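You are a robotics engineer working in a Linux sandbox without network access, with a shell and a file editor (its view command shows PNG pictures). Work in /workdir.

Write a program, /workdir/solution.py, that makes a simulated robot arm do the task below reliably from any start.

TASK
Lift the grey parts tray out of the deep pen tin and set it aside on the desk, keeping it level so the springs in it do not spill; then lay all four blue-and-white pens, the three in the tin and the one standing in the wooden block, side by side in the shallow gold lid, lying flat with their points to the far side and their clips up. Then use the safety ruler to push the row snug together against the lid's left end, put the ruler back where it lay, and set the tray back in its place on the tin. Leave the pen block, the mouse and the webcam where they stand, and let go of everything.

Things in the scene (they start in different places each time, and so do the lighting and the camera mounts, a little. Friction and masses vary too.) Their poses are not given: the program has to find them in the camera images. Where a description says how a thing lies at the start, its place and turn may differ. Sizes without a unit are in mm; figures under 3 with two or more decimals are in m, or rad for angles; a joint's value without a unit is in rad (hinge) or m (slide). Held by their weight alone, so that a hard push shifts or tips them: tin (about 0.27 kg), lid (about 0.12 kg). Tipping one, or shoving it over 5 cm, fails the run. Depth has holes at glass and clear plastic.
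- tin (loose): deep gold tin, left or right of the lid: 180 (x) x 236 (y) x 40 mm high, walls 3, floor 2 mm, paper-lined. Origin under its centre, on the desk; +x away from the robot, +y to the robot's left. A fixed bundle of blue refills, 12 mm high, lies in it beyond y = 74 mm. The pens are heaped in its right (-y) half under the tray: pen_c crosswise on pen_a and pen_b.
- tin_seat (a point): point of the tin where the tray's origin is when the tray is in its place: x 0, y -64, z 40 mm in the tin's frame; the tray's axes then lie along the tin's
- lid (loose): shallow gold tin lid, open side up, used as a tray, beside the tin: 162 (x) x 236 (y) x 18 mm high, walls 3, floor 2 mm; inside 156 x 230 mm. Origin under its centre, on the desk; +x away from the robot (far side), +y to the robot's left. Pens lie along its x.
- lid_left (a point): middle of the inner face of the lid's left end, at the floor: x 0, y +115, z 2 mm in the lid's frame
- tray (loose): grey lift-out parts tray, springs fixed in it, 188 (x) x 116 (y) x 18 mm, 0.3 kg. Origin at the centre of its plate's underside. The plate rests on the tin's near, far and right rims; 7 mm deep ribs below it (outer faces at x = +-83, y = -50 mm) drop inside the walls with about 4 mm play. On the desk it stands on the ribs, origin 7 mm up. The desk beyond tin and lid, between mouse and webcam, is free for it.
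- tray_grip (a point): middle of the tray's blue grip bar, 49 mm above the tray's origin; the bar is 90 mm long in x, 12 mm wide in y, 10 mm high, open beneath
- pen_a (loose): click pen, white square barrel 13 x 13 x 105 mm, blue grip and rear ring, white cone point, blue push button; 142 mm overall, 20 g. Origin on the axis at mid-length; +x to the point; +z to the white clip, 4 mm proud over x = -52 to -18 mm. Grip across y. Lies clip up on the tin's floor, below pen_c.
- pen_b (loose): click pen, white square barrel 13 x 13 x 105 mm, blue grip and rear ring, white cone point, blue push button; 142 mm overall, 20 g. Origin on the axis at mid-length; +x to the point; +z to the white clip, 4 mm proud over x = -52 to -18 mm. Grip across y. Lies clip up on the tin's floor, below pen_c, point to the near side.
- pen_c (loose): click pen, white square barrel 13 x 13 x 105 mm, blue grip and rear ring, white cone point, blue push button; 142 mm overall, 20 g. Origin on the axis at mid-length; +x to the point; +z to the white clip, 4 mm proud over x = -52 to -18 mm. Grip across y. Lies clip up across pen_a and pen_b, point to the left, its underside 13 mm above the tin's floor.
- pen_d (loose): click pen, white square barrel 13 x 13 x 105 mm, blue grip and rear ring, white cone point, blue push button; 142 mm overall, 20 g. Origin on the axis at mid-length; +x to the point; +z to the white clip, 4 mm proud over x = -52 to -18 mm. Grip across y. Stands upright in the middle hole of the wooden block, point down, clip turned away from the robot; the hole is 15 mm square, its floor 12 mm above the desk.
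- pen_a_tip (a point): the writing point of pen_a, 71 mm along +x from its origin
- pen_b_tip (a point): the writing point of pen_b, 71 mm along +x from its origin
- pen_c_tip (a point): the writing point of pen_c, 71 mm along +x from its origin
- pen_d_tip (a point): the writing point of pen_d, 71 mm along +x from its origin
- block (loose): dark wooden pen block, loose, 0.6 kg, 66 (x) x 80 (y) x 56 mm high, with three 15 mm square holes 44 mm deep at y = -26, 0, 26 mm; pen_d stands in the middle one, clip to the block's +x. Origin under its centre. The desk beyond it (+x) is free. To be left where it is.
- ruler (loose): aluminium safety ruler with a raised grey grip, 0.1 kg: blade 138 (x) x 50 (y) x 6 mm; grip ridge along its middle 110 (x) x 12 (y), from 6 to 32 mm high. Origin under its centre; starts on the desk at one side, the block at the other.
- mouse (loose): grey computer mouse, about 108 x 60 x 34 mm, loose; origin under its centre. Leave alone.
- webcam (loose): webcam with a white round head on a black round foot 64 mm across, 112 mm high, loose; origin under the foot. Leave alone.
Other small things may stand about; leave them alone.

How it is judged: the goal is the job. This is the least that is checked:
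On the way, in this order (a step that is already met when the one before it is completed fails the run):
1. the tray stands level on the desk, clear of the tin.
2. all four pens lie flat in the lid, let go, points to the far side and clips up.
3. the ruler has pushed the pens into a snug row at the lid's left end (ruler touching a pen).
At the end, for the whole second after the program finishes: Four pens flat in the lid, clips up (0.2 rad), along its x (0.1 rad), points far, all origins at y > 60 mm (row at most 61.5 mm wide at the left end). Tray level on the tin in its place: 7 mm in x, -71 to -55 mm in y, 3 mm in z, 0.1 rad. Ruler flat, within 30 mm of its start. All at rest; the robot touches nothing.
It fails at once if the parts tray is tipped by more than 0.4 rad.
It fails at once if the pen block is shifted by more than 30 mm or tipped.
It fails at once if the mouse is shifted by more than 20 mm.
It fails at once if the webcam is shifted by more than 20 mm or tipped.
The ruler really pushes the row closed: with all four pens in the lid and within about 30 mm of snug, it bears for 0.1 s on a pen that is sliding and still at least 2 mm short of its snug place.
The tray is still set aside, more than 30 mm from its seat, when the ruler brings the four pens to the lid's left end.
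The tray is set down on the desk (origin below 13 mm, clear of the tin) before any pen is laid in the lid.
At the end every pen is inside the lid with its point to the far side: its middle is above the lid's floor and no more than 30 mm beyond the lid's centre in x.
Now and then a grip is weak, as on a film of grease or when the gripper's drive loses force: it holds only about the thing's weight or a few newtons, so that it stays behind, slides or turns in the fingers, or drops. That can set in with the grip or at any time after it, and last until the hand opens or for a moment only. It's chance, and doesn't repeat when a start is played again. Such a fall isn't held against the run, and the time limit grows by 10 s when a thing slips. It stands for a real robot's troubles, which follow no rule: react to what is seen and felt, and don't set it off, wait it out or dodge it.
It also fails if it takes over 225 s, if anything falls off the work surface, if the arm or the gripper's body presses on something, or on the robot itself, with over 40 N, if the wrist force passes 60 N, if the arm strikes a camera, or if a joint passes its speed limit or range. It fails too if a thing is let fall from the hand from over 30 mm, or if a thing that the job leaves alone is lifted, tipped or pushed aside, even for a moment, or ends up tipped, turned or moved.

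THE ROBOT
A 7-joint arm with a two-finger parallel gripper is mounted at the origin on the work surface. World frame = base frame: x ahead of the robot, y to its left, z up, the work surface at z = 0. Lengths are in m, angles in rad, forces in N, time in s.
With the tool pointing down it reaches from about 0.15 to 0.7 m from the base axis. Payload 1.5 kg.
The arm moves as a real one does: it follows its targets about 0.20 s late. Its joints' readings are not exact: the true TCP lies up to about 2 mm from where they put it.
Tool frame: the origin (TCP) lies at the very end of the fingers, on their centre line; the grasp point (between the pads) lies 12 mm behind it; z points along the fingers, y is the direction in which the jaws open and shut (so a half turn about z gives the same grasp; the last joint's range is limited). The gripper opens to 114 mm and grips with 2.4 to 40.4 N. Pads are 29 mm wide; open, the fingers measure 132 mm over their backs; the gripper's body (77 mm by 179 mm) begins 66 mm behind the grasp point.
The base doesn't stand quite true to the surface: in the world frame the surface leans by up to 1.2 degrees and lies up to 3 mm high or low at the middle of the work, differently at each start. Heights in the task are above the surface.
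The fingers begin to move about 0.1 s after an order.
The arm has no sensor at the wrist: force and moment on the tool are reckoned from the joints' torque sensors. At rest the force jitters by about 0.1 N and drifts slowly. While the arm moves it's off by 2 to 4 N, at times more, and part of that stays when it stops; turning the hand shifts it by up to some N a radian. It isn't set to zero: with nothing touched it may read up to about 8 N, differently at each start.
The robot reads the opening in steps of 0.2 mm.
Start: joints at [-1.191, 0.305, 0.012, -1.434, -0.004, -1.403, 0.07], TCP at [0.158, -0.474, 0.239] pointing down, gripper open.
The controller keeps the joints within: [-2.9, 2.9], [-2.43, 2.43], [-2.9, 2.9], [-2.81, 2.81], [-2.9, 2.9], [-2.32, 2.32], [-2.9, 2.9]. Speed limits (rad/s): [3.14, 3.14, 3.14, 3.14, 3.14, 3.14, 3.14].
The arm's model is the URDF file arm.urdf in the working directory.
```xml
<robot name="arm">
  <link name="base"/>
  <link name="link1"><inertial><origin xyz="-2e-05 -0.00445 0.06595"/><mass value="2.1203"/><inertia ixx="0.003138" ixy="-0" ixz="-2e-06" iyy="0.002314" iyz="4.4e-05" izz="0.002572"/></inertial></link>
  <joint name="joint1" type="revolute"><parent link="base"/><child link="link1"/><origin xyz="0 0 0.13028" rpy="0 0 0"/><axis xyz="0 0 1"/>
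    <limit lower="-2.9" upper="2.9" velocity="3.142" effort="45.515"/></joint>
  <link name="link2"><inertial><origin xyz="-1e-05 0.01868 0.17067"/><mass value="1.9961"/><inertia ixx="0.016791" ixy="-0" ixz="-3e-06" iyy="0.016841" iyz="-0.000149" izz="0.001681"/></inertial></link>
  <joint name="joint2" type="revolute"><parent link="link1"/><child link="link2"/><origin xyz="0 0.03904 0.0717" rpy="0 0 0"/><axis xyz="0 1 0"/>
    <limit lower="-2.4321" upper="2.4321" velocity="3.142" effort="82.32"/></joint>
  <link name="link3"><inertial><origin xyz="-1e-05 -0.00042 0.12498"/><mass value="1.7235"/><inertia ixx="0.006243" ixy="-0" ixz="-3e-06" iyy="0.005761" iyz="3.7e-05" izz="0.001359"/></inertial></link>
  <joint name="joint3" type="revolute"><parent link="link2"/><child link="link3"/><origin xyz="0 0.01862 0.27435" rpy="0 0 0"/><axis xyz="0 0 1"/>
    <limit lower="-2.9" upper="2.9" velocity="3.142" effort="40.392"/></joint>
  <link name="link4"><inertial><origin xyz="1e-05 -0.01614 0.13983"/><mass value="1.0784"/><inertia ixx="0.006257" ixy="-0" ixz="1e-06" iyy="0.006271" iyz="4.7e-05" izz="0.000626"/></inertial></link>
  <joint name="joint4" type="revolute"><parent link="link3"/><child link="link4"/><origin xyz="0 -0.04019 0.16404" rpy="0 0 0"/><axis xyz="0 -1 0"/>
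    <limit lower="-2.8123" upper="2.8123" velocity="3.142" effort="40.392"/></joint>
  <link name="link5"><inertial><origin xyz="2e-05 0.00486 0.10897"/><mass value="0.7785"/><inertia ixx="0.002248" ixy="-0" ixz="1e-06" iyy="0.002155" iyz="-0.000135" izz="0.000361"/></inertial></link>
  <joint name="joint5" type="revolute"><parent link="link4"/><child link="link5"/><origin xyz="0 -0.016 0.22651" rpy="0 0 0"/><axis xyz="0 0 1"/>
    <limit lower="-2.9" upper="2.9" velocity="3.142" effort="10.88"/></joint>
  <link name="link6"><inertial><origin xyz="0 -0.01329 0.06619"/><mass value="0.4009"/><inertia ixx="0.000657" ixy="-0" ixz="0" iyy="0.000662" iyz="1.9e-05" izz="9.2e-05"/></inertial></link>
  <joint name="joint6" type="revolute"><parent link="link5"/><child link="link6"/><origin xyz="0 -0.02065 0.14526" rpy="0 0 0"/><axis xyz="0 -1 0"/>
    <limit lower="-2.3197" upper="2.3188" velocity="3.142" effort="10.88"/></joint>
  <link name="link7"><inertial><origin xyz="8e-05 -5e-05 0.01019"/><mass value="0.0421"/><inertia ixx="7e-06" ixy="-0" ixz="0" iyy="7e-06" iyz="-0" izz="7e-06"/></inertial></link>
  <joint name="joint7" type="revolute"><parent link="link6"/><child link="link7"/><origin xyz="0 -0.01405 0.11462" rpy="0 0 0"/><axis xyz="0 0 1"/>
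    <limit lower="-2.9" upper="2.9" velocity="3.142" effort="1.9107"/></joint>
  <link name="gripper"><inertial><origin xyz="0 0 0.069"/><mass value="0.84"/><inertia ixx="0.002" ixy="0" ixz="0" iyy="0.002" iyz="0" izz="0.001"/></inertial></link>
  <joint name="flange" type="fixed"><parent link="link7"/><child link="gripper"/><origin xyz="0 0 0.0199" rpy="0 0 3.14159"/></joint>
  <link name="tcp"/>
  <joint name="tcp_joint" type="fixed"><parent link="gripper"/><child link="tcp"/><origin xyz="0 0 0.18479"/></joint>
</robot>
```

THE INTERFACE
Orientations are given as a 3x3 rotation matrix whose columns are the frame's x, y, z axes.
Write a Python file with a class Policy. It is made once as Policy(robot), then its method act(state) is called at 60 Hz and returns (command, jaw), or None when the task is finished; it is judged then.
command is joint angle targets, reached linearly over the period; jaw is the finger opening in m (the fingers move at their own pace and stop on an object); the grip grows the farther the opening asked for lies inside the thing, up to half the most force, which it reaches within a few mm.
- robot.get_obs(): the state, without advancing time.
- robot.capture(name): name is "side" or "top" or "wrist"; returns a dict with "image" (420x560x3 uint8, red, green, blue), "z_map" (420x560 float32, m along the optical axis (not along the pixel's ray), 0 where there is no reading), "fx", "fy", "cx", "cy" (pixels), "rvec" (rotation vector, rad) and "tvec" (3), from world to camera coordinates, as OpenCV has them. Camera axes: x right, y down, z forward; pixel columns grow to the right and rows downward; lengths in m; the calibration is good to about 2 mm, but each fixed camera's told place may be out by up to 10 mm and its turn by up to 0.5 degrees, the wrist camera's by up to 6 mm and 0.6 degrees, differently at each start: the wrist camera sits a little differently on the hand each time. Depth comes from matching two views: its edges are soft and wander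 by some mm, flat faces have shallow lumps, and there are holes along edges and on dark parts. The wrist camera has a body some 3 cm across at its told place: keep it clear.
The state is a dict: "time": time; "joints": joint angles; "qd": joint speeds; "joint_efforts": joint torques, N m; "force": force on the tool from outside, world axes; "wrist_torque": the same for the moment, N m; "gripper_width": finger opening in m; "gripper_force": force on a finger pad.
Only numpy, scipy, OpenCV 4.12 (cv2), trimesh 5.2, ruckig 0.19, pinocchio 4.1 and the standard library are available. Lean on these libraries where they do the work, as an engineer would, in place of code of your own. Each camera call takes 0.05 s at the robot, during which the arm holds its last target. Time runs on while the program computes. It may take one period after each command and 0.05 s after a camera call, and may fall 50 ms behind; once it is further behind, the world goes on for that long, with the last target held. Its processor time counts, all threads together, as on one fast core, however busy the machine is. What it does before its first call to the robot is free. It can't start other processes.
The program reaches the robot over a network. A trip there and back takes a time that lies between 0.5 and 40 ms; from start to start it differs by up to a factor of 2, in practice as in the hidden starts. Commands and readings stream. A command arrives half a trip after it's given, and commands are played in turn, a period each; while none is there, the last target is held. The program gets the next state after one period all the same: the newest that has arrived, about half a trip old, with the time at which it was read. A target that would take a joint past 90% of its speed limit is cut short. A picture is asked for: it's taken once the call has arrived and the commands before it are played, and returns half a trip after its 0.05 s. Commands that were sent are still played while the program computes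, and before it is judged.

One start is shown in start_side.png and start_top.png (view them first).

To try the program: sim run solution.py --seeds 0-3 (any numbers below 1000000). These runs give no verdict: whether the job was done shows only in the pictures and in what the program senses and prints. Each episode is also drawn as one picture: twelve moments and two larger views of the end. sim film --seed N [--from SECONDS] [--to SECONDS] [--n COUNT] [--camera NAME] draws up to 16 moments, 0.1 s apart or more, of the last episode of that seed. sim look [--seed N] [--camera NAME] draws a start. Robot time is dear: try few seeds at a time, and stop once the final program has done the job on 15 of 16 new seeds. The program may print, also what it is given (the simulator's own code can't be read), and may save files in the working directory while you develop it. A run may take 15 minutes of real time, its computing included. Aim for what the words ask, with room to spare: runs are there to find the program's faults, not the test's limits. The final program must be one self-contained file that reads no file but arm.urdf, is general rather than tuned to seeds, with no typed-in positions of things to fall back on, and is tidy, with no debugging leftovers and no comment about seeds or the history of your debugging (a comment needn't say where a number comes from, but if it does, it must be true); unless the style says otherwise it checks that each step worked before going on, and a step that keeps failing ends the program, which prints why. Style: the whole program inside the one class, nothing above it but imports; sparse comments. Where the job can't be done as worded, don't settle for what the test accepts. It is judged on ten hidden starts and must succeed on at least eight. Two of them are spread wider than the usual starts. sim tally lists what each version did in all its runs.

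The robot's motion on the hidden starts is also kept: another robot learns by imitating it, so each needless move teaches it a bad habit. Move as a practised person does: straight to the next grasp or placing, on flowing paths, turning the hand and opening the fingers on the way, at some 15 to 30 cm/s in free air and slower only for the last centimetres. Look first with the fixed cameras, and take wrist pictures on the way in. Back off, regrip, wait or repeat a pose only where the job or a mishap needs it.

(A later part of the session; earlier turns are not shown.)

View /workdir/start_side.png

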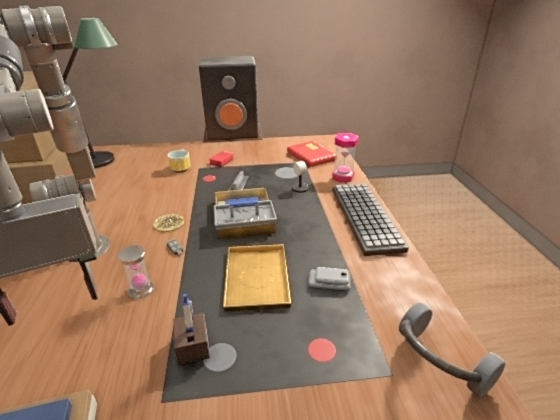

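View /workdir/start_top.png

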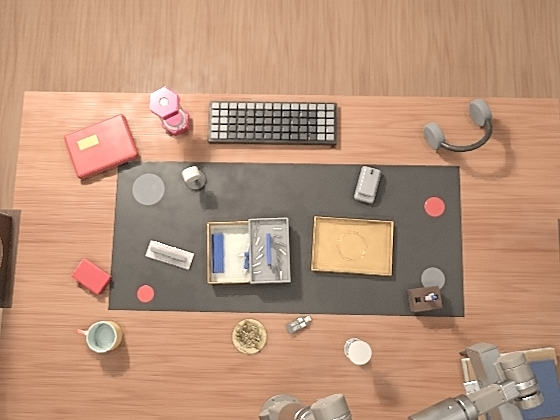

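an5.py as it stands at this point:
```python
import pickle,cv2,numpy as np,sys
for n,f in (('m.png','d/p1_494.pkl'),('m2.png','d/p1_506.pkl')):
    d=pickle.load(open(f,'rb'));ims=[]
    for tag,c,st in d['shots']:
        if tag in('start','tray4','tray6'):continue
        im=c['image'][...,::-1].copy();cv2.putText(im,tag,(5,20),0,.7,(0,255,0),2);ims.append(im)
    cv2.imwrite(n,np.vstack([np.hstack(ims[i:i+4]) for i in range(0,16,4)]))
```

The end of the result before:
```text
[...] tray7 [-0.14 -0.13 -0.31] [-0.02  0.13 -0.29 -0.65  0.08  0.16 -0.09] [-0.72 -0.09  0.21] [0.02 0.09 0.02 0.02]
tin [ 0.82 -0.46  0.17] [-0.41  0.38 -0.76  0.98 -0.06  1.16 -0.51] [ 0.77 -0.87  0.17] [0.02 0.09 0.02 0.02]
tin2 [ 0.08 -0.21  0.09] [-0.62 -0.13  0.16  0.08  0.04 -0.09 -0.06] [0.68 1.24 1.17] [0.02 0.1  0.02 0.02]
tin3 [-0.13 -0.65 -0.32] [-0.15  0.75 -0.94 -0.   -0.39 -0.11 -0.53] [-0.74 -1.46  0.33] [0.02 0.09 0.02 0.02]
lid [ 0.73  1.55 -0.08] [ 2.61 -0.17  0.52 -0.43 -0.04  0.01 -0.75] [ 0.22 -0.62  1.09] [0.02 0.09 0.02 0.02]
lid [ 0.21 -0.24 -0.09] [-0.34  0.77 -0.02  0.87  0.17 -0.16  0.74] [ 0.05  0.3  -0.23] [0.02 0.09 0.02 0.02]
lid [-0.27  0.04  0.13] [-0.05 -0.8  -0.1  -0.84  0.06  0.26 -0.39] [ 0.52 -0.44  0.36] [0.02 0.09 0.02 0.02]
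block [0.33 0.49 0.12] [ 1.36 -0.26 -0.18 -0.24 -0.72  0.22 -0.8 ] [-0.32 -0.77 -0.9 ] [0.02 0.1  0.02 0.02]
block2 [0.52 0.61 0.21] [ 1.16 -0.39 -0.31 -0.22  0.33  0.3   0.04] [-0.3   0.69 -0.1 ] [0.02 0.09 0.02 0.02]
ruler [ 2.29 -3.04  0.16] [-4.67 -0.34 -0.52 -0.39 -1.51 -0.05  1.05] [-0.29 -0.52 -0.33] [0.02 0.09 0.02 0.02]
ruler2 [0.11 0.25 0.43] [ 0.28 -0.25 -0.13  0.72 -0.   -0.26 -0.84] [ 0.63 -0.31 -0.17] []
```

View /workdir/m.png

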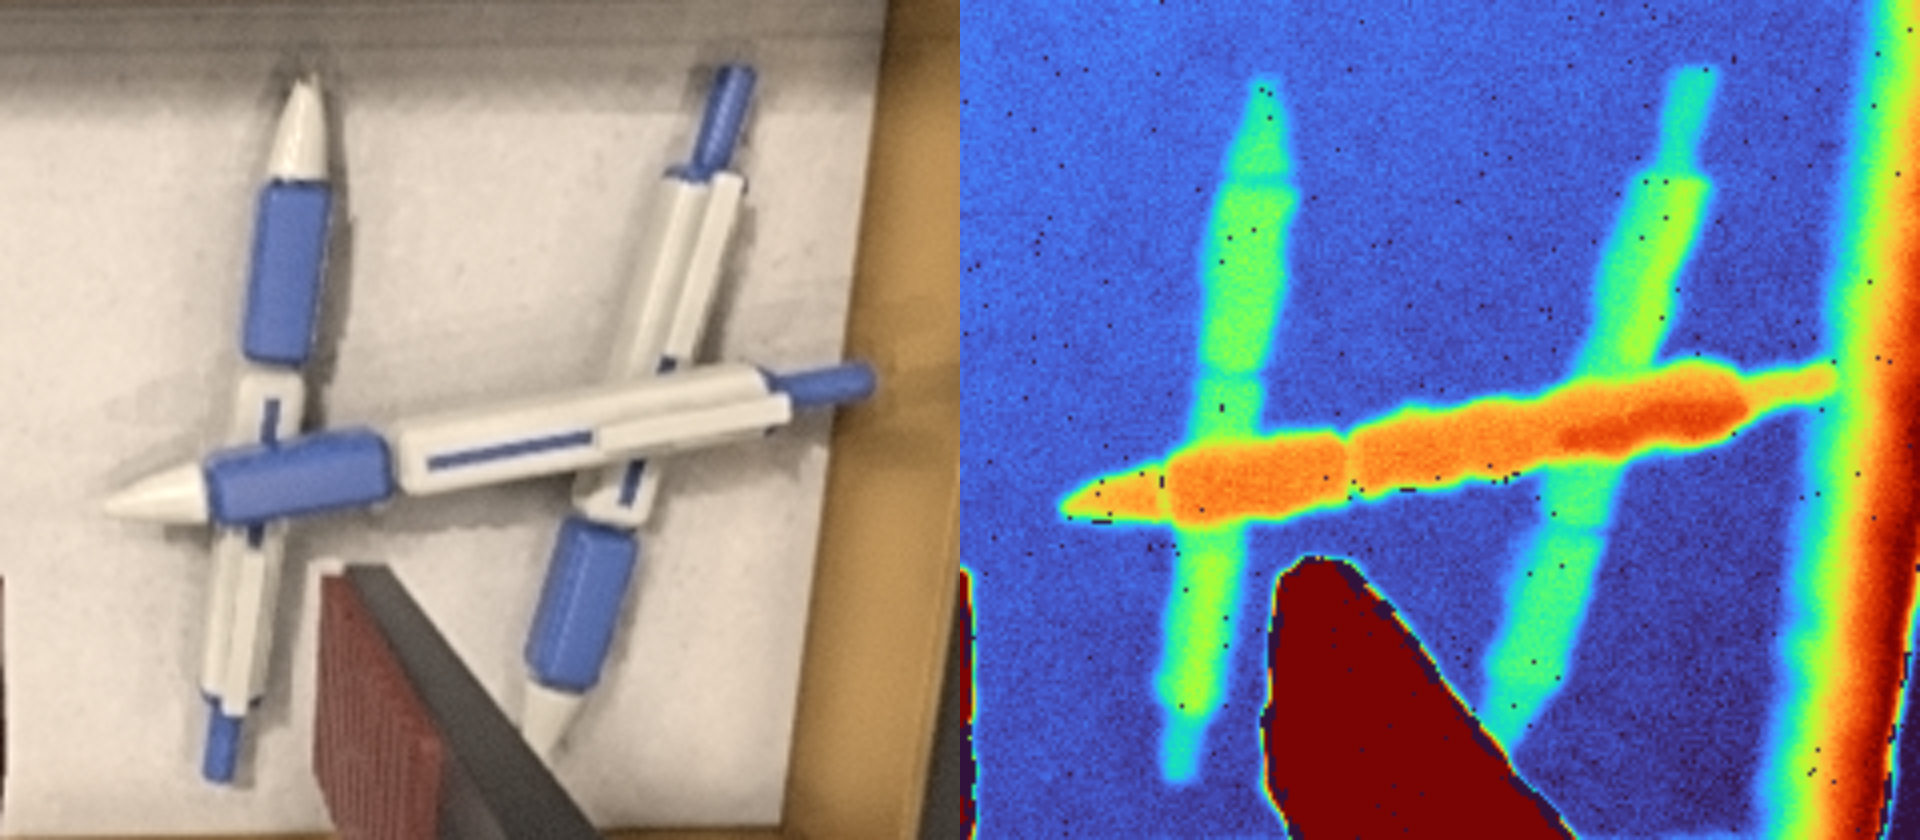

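```bash
cd /workdir; cat > perc.py <<'E'

    def tool_in(self, c):
        R = cv2.Rodrigues(np.asarray(c["rvec"], float))[0]
        return pin.SE3(R, np.ravel(c["tvec"]).astype(float)).inverse()

    def look(self, name):
        c = self.robot.capture(name)
        view = dict(rgb=c["image"], z=c["z_map"], f=np.array([c["fx"], c["fy"]]), c=np.array([c["cx"], c["cy"]]))
        view["pose"] = self.tool_in(c)
        if name == "wrist" and self.mount is not None:
            view["tool"] = view["pose"] * self.told_mount.inverse()
            view["pose"] = view["tool"] * self.mount
        return view

    def project(self, view, P):
        Q = (P - view["pose"].translation) @ view["pose"].rotation
        return Q[..., :2] / Q[..., 2:] * view["f"] + view["c"]

    def rays(self, view, uv):
        R = view["pose"].rotation
        return ((uv - view["c"]) / view["f"]) @ R[:, :2].T + R[:, 2]

    def cloud(self, view, step):
        v, u = np.mgrid[0:420:step, 0:560:step]
        z = view["z"][::step, ::step]
        return view["pose"].translation + self.rays(view, np.dstack([u, v])) * np.where(z > 0, z, np.nan)[..., None]

    def calibrate(self, A=.0129, B=.0145):
        view = self.look("wrist")
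        told = self.told_mount = self.fk(self.state["joints"]).inverse() * view["pose"]
        edges = []
        for s in (1, -1):
            y = s * self.state["gripper_width"] / 2
            edges += [([-0.011, y, -0.0006], [0.011, y, -0.0006], [0, -s, 0]),
                      ([-A, y, -0.003], [-A, y, -0.022], [-1, 0, 0]),
                      ([B, y + s * 0.004, 0], [B, y + s * 0.007, 0], [1, 0, 0]),
                      ([B, y + s * 0.0084, -0.003], [B, y + s * 0.0084, -0.012], [0, s, 0])]
        P = np.vstack([np.linspace(a, b, 12) for a, b, _ in edges])
        along, out = (np.repeat(v, 12, 0) for v in ([np.subtract(b, a) for a, b, _ in edges], [e[2] for e in edges]))
        grey = cv2.GaussianBlur(cv2.cvtColor(view["rgb"], cv2.COLOR_RGB2GRAY).astype("f4"), (0, 0), 0.7)

        def pixels(x, points=P):
            return self.project(dict(view, pose=pin.exp6(x) * told), points)

        x = np.zeros(6)
        for reach in (20, 8, 3, 3):
            uv = pixels(x)
            n = (pixels(x, P + 0.01 * along) - uv)[:, ::-1] * [1, -1]
            n *= (np.sign(((pixels(x, P + 0.001 * out) - uv) * n).sum(1)) / np.linalg.norm(n, axis=1))[:, None]
            s = np.arange(-reach, reach + 0.1, 0.25)
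            line = cv2.remap(grey, (uv[:, None] + n[:, None] * s[:, None]).astype("f4"), None, cv2.INTER_CUBIC)
            edge = uv + n * s[2:-2][(line[:, 4:] - line[:, :-4]).argmax(1), None]
            fit = least_squares(lambda x: np.r_[((pixels(x) - edge) * n).sum(1), x / np.repeat([0.01, 0.003], 3)],
                                x, loss="soft_l1", f_scale=0.5, x_scale=0.001, max_nfev=12)
            x = fit.x
        self.mount = pin.exp6(x) * told
        return x, np.median(abs(fit.fun))
E
cat > an7.py <<'E'
import pickle,time
exec(open('core.py').read()+open('perc.py').read())
Policy.run=lambda s:None
np.set_printoptions(precision=2,suppress=True,linewidth=170)
class R:
    def capture(s,n): return s.c
def outline(p,view,pl,guess,size,h):
    n=np.r_[-pl[:2],1];Rl=pin.exp3(np.r_[pl[1],-pl[0],0])
    F=view['rgb'].astype('f4')@np.array([1,0,-.6],'f4')
    t=np.linspace(-.45,.45,16);o=np.ones(16)
    E=np.vstack([np.c_[o/2,t],np.c_[-o/2,t],np.c_[t,o/2],np.c_[t,-o/2]])*size
    N=np.repeat([[1,0],[-1,0],[0,1],[0,-1]],16,0)
    g=np.array(guess)
    for step,k,w in ((.005,6,.004),(.0015,4,.0015),(.0004,4,.0007)):
        r=np.arange(-k,k+1)*step;c=g+np.stack(np.meshgrid(r,r,r/.12),-1).reshape(-1,3)
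        def S(Q):
            x=c[:,:1]+np.cos(c[:,2:])*Q[:,0]-np.sin(c[:,2:])*Q[:,1];y=c[:,1:2]+np.sin(c[:,2:])*Q[:,0]+np.cos(c[:,2:])*Q[:,1]
            P=np.dstack([x,y,x*pl[0]+y*pl[1]+pl[2]])+h*n
            return cv2.remap(F,p.project(view,P).astype('f4'),None,cv2.INTER_LINEAR)
        sc=np.tanh((S(E-N*w)-S(E+N*w))/80).mean(1);g=c[sc.argmax()]
    return g,sc.max()
for f in ('d/p1_494.pkl','d/p1_506.pkl'):
    d=pickle.load(open(f,'rb'));r=R();p=Policy(r);p.mount=None
    r.c=d['shots'][0][1];p.state=d['shots'][0][2];t=time.time();x,e=p.calibrate();print(x*1000,e,time.time()-t,d['plane']*1000)
    pts=[];rows=[]
    for tag,c,st in d['shots']:
        r.c=c;v=p.look('wrist');P=p.cloud(v,6).reshape(-1,3);P=P[abs(P[:,2]-P[:,:2]@d['plane'][:2]-d['plane'][2]+.003)<.02]
        A=np.c_[P[:,:2],np.ones(len(P))];w=slice(None)
        for t in (.008,.004,.002,.0015,.0015):
            pl=np.linalg.lstsq(A[w],P[w,2],rcond=None)[0];w=abs(A@pl-P[:,2])<t
        T=v['tool'];o=T.translation
        q=(P[w]-o)@T.rotation
        rows.append((tag,c,pl,o,np.c_[A[w],-np.cross(q,T.rotation[2])[:,:2]],P[w,2]))
    A=np.vstack([r_[4] for r_ in rows]);b=np.concatenate([r_[5] for r_ in rows]);s=np.linalg.lstsq(A,b,rcond=None)[0];print('desk',s*1000)
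    for tag,c,pl,o,A,b in rows: print(tag,o*1000,pl[:2]*1000,'res %.2f'%(np.mean(b-A@s)*1000),len(b))
    p.mount=pin.exp6(np.r_[0,0,0,s[3:],0])*p.mount
    for tag,c,st in d['shots']:
        r.c=c;v=p.look('wrist')
        if tag in('lid','block','block2'): g,sc=outline(p,v,s[:3],d['o'][1],(.162,.236),.018);print(tag,g*1000,sc)
        if tag.startswith('tin') or tag=='moving': g,sc=outline(p,v,s[:3],d['o'][0]+[0,.064,0],(.18,.236),.04);print(tag,g*1000,sc)
        if tag=='moving' and '494' in f: g,sc=outline(p,v,s[:3],d['o'][1],(.162,.236),.018);print(tag,'lid',g*1000,sc)
E
python3 an7.py
```

```text
[ 1.59 -0.12  3.33 -0.84  0.26  1.08] 0.02933821052653135 0.012922525405883789 [ 17.81   0.2  -10.17]
desk [ 19.52   6.51 -15.54  -3.36   5.22]
start [ 161.11 -472.39  236.5 ] [22.28 12.97] res -0.91 3278
moving [ 404.48 -121.54  209.68] [19.22 11.07] res -0.27 3041
tray [494.19   3.32 198.6 ] [12.71  8.15] res -0.26 3112
tray2 [486.14  13.19 128.68] [10.81  8.08] res 0.33 2808
tray3 [486.1   13.22  70.21] [ 4.66 10.68] res 0.98 2419
tray4 [485.84  13.6   95.88] [7.76 9.39] res 0.71 2408
tray5 [709.91  20.31 100.37] [5.96 2.41] res 0.80 1591
tray6 [710.49  19.81  43.18] [ 21.02 -22.79] res 1.06 1224
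tray7 [709.86  19.8  202.22] [8.23 2.34] res 0.25 1866
tin [486.72  42.87 138.61] [11.79  7.78] res 0.26 3302
tin2 [486.09 103.06  98.57] [10.88  6.26] res 0.41 3258
tin3 [485.88  12.58  98.27] [16.51  4.58] res 0.84 2856
lid [ 487.57 -279.13  198.35] [13.69  3.64] res -0.11 3765
lid [ 457.09 -250.66  197.86] [14.85 11.4 ] res -0.05 3449
lid [ 486.72 -220.51  198.49] [21.48  9.23] res -0.29 3791
block [ 556.1  -371.61  199.71] [11.77 11.37] res -0.26 4005
block2 [ 556.31 -451.54  189.78] [10.96 12.16] res -0.10 4187
ruler [508.98 412.26 199.04] [15.39  5.01] res -0.99 3929
ruler2 [507.34 414.72  99.29] [14.38  2.93] res -0.26 4125
moving [491.94  79.05  18.33] 0.19609204
moving lid [ 491.94 -233.55  -67.5 ] 0.40010664
tin [491.74  77.15  12.5 ] 0.44856974
tin2 [492.04  76.75  15.83] 0.3778416
tin3 [491.24  76.45  12.5 ] 0.315718
lid [ 490.84 -232.75  -64.17] 0.4946563
lid [ 491.54 -233.55  -67.5 ] 0.49190146
lid [ 491.14 -234.45  -67.5 ] 0.47928238
block [ 491.24 -233.15  -65.  ] 0.44218552
block2 [ 490.84 -233.25  -61.67] 0.34126765
[ 6.27 -1.12 -0.06  1.1   0.12 -5.68] 0.04427724384757885 0.013871908187866211 [ 7.6  15.91  7.54]
desk [ 7.84 13.32 -6.04  4.01  6.28]
start [ 160.81 -471.6   236.52] [-0.53 16.1 ] res -0.17 3390
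moving [ 391.29 -261.63  218.98] [ 0.72 12.93] res -0.51 3370
tray [ 506.27 -163.45  208.77] [ 0.14 11.03] res -0.70 3288
tray2 [ 484.81 -162.42  138.82] [-1.06 11.16] res -0.23 3032
tray3 [ 484.86 -162.48   68.53] [-5.6  15.35] res 0.45 2748
tray4 [ 484.32 -162.27   94.19] [-3.75 13.59] res 0.22 2612
tray5 [710.12  19.2   99.3 ] [ 72.21 -19.84] res 8.34 519
tray6 [709.96  20.23  41.2 ] [ 70.02 -40.26] res 5.74 850
tray7 [709.88  20.11 213.11] [45.06 -3.23] res 3.86 756
tin [ 484.88 -132.14  149.13] [-0.2  11.12] res -0.10 3263
tin2 [484.87 -72.48 110.11] [-1.99 10.35] res 0.35 3281
tin3 [ 484.75 -161.36  108.48] [ 5.8  16.89] res 0.76 3196
lid [522.78 192.26 214.54] [ 5.07 11.52] res -0.15 3499
lid [493.08 222.67 214.79] [1.2  7.37] res -0.23 3396
lid [522.66 252.49 215.6 ] [-1.88 11.15] res -0.26 3461
block [583.06 325.78 217.18] [0.07 6.08] res -0.85 3536
block2 [583.15 405.64 208.56] [0.43 4.55] res -0.78 3747
ruler [ 464.57 -369.2   205.2 ] [ 0.33 12.86] res -0.80 4028
ruler2 [ 463.51 -370.79  105.42] [-1.17 13.27] res -0.14 4125
moving [497.14 -95.01 -74.17] 0.19690154
tin [496.84 -95.31 -84.17] 0.49548054
tin2 [496.84 -95.71 -80.83] 0.5307646
tin3 [495.34 -95.71 -84.17] 0.37533617
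lid [517.12 224.51 -84.17] 0.54206544
lid [519.32 223.01 -84.17] 0.52106977
lid [517.82 221.11 -84.17] 0.5086762
block [519.72 222.21 -84.17] 0.45004278
block2 [520.12 222.21 -80.  ] 0.31467336
```

```bash
cd /workdir; cat > an8.py <<'E'
exec(open('an7.py').read().split("for f in (")[0])
rows=[]
for f in ('d/p1_494.pkl','d/p1_506.pkl'):
    d=pickle.load(open(f,'rb'));r=R();p=Policy(r);p.mount=None
    r.c=d['shots'][0][1];p.state=d['shots'][0][2];p.calibrate(.0142,.0132);ims=[]
    for i in (0,4,10,14,18):
        tag,c,st=d['shots'][i];r.c=c;v=p.look('wrist');PP=p.cloud(v,1);P=PP[::4,::4].reshape(-1,3)
        P=P[abs(P[:,2]-P[:,:2]@d['plane'][:2]-d['plane'][2]+.008)<.015]
        A=np.c_[P[:,:2],np.ones(len(P))];w=slice(None)
        for t in (.008,.004,.002,.0015,.0015):
            pl=np.linalg.lstsq(A[w],P[w,2],rcond=None)[0];w=abs(A@pl-P[:,2])<t
        H=np.nan_to_num(PP[...,2]-PP[...,:2]@pl[:2]-pl[2]).astype('f4')
        for h in (.094,.058,.056,.044,.006):
            m=abs(H-h)<.004;m=cv2.erode(m.astype('u1'),np.ones((5,5)))>0
            if m.sum()>150: print(tag,h,'%.1f'%(np.median(H[m])*1000),m.sum())
        ims.append(cv2.resize(cv2.applyColorMap(np.clip((cv2.medianBlur(H,5)+.003)/.006*255,0,255).astype('u1'),cv2.COLORMAP_TURBO),None,fx=.7,fy=.7))
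    rows.append(np.hstack(ims))
cv2.imwrite('m.png',np.vstack(rows))
E
python3 an8.py
```

View /workdir/m.png

```text
start 0.094 95.6 503
tray3 0.094 92.8 2558
tray3 0.058 57.1 1330
tray3 0.056 56.9 2297
tray3 0.044 43.0 28644
tray3 0.006 6.0 1179
tin2 0.006 6.4 648
ruler2 0.006 5.7 5271
start 0.094 95.1 273
start 0.006 5.4 1390
tray3 0.094 93.1 2534
tray3 0.058 57.2 1308
tray3 0.056 57.0 2130
tray3 0.044 43.0 27438
tray3 0.006 5.3 1822
tin2 0.006 6.1 465
lid 0.058 55.7 684
lid 0.056 55.6 1030
lid 0.006 5.2 1760
ruler2 0.006 5.3 4983
```

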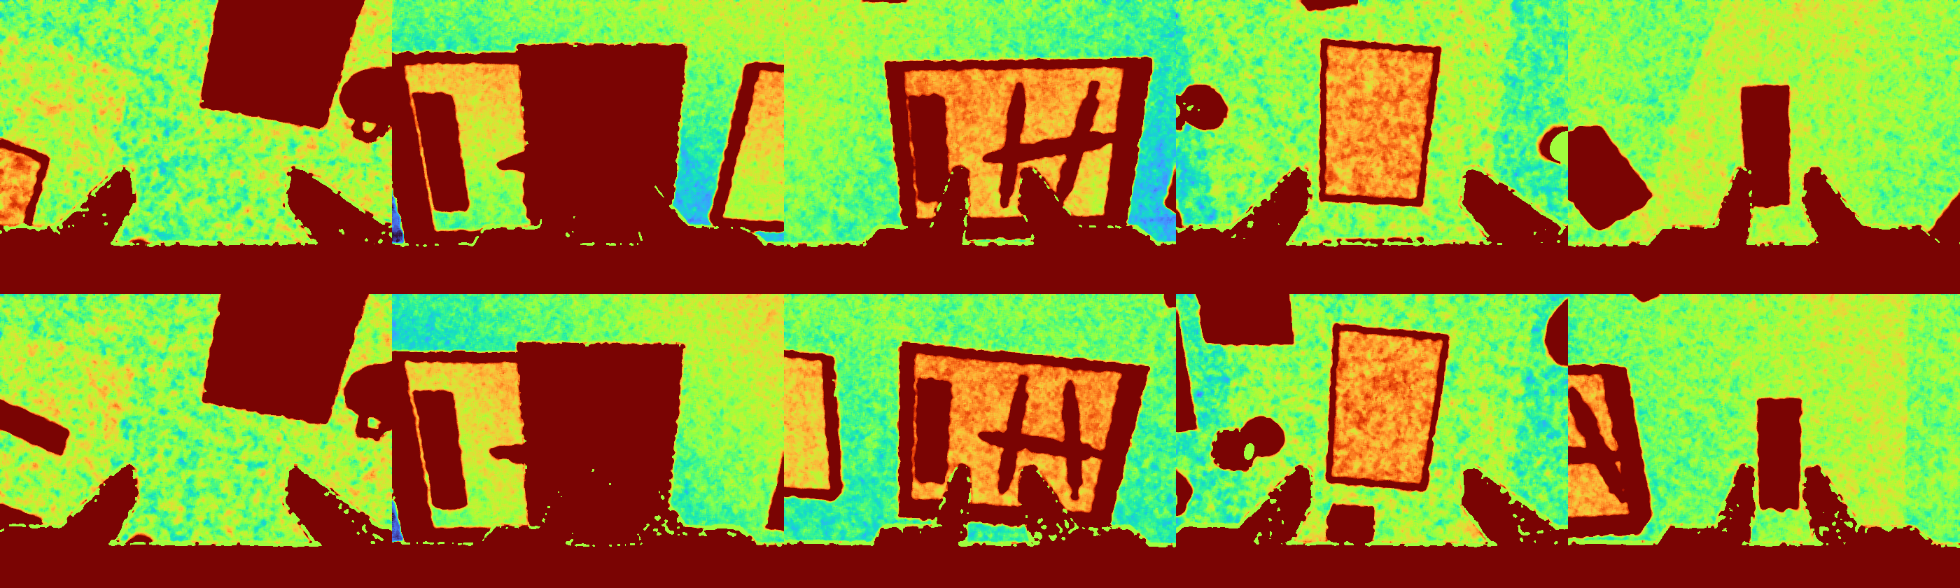

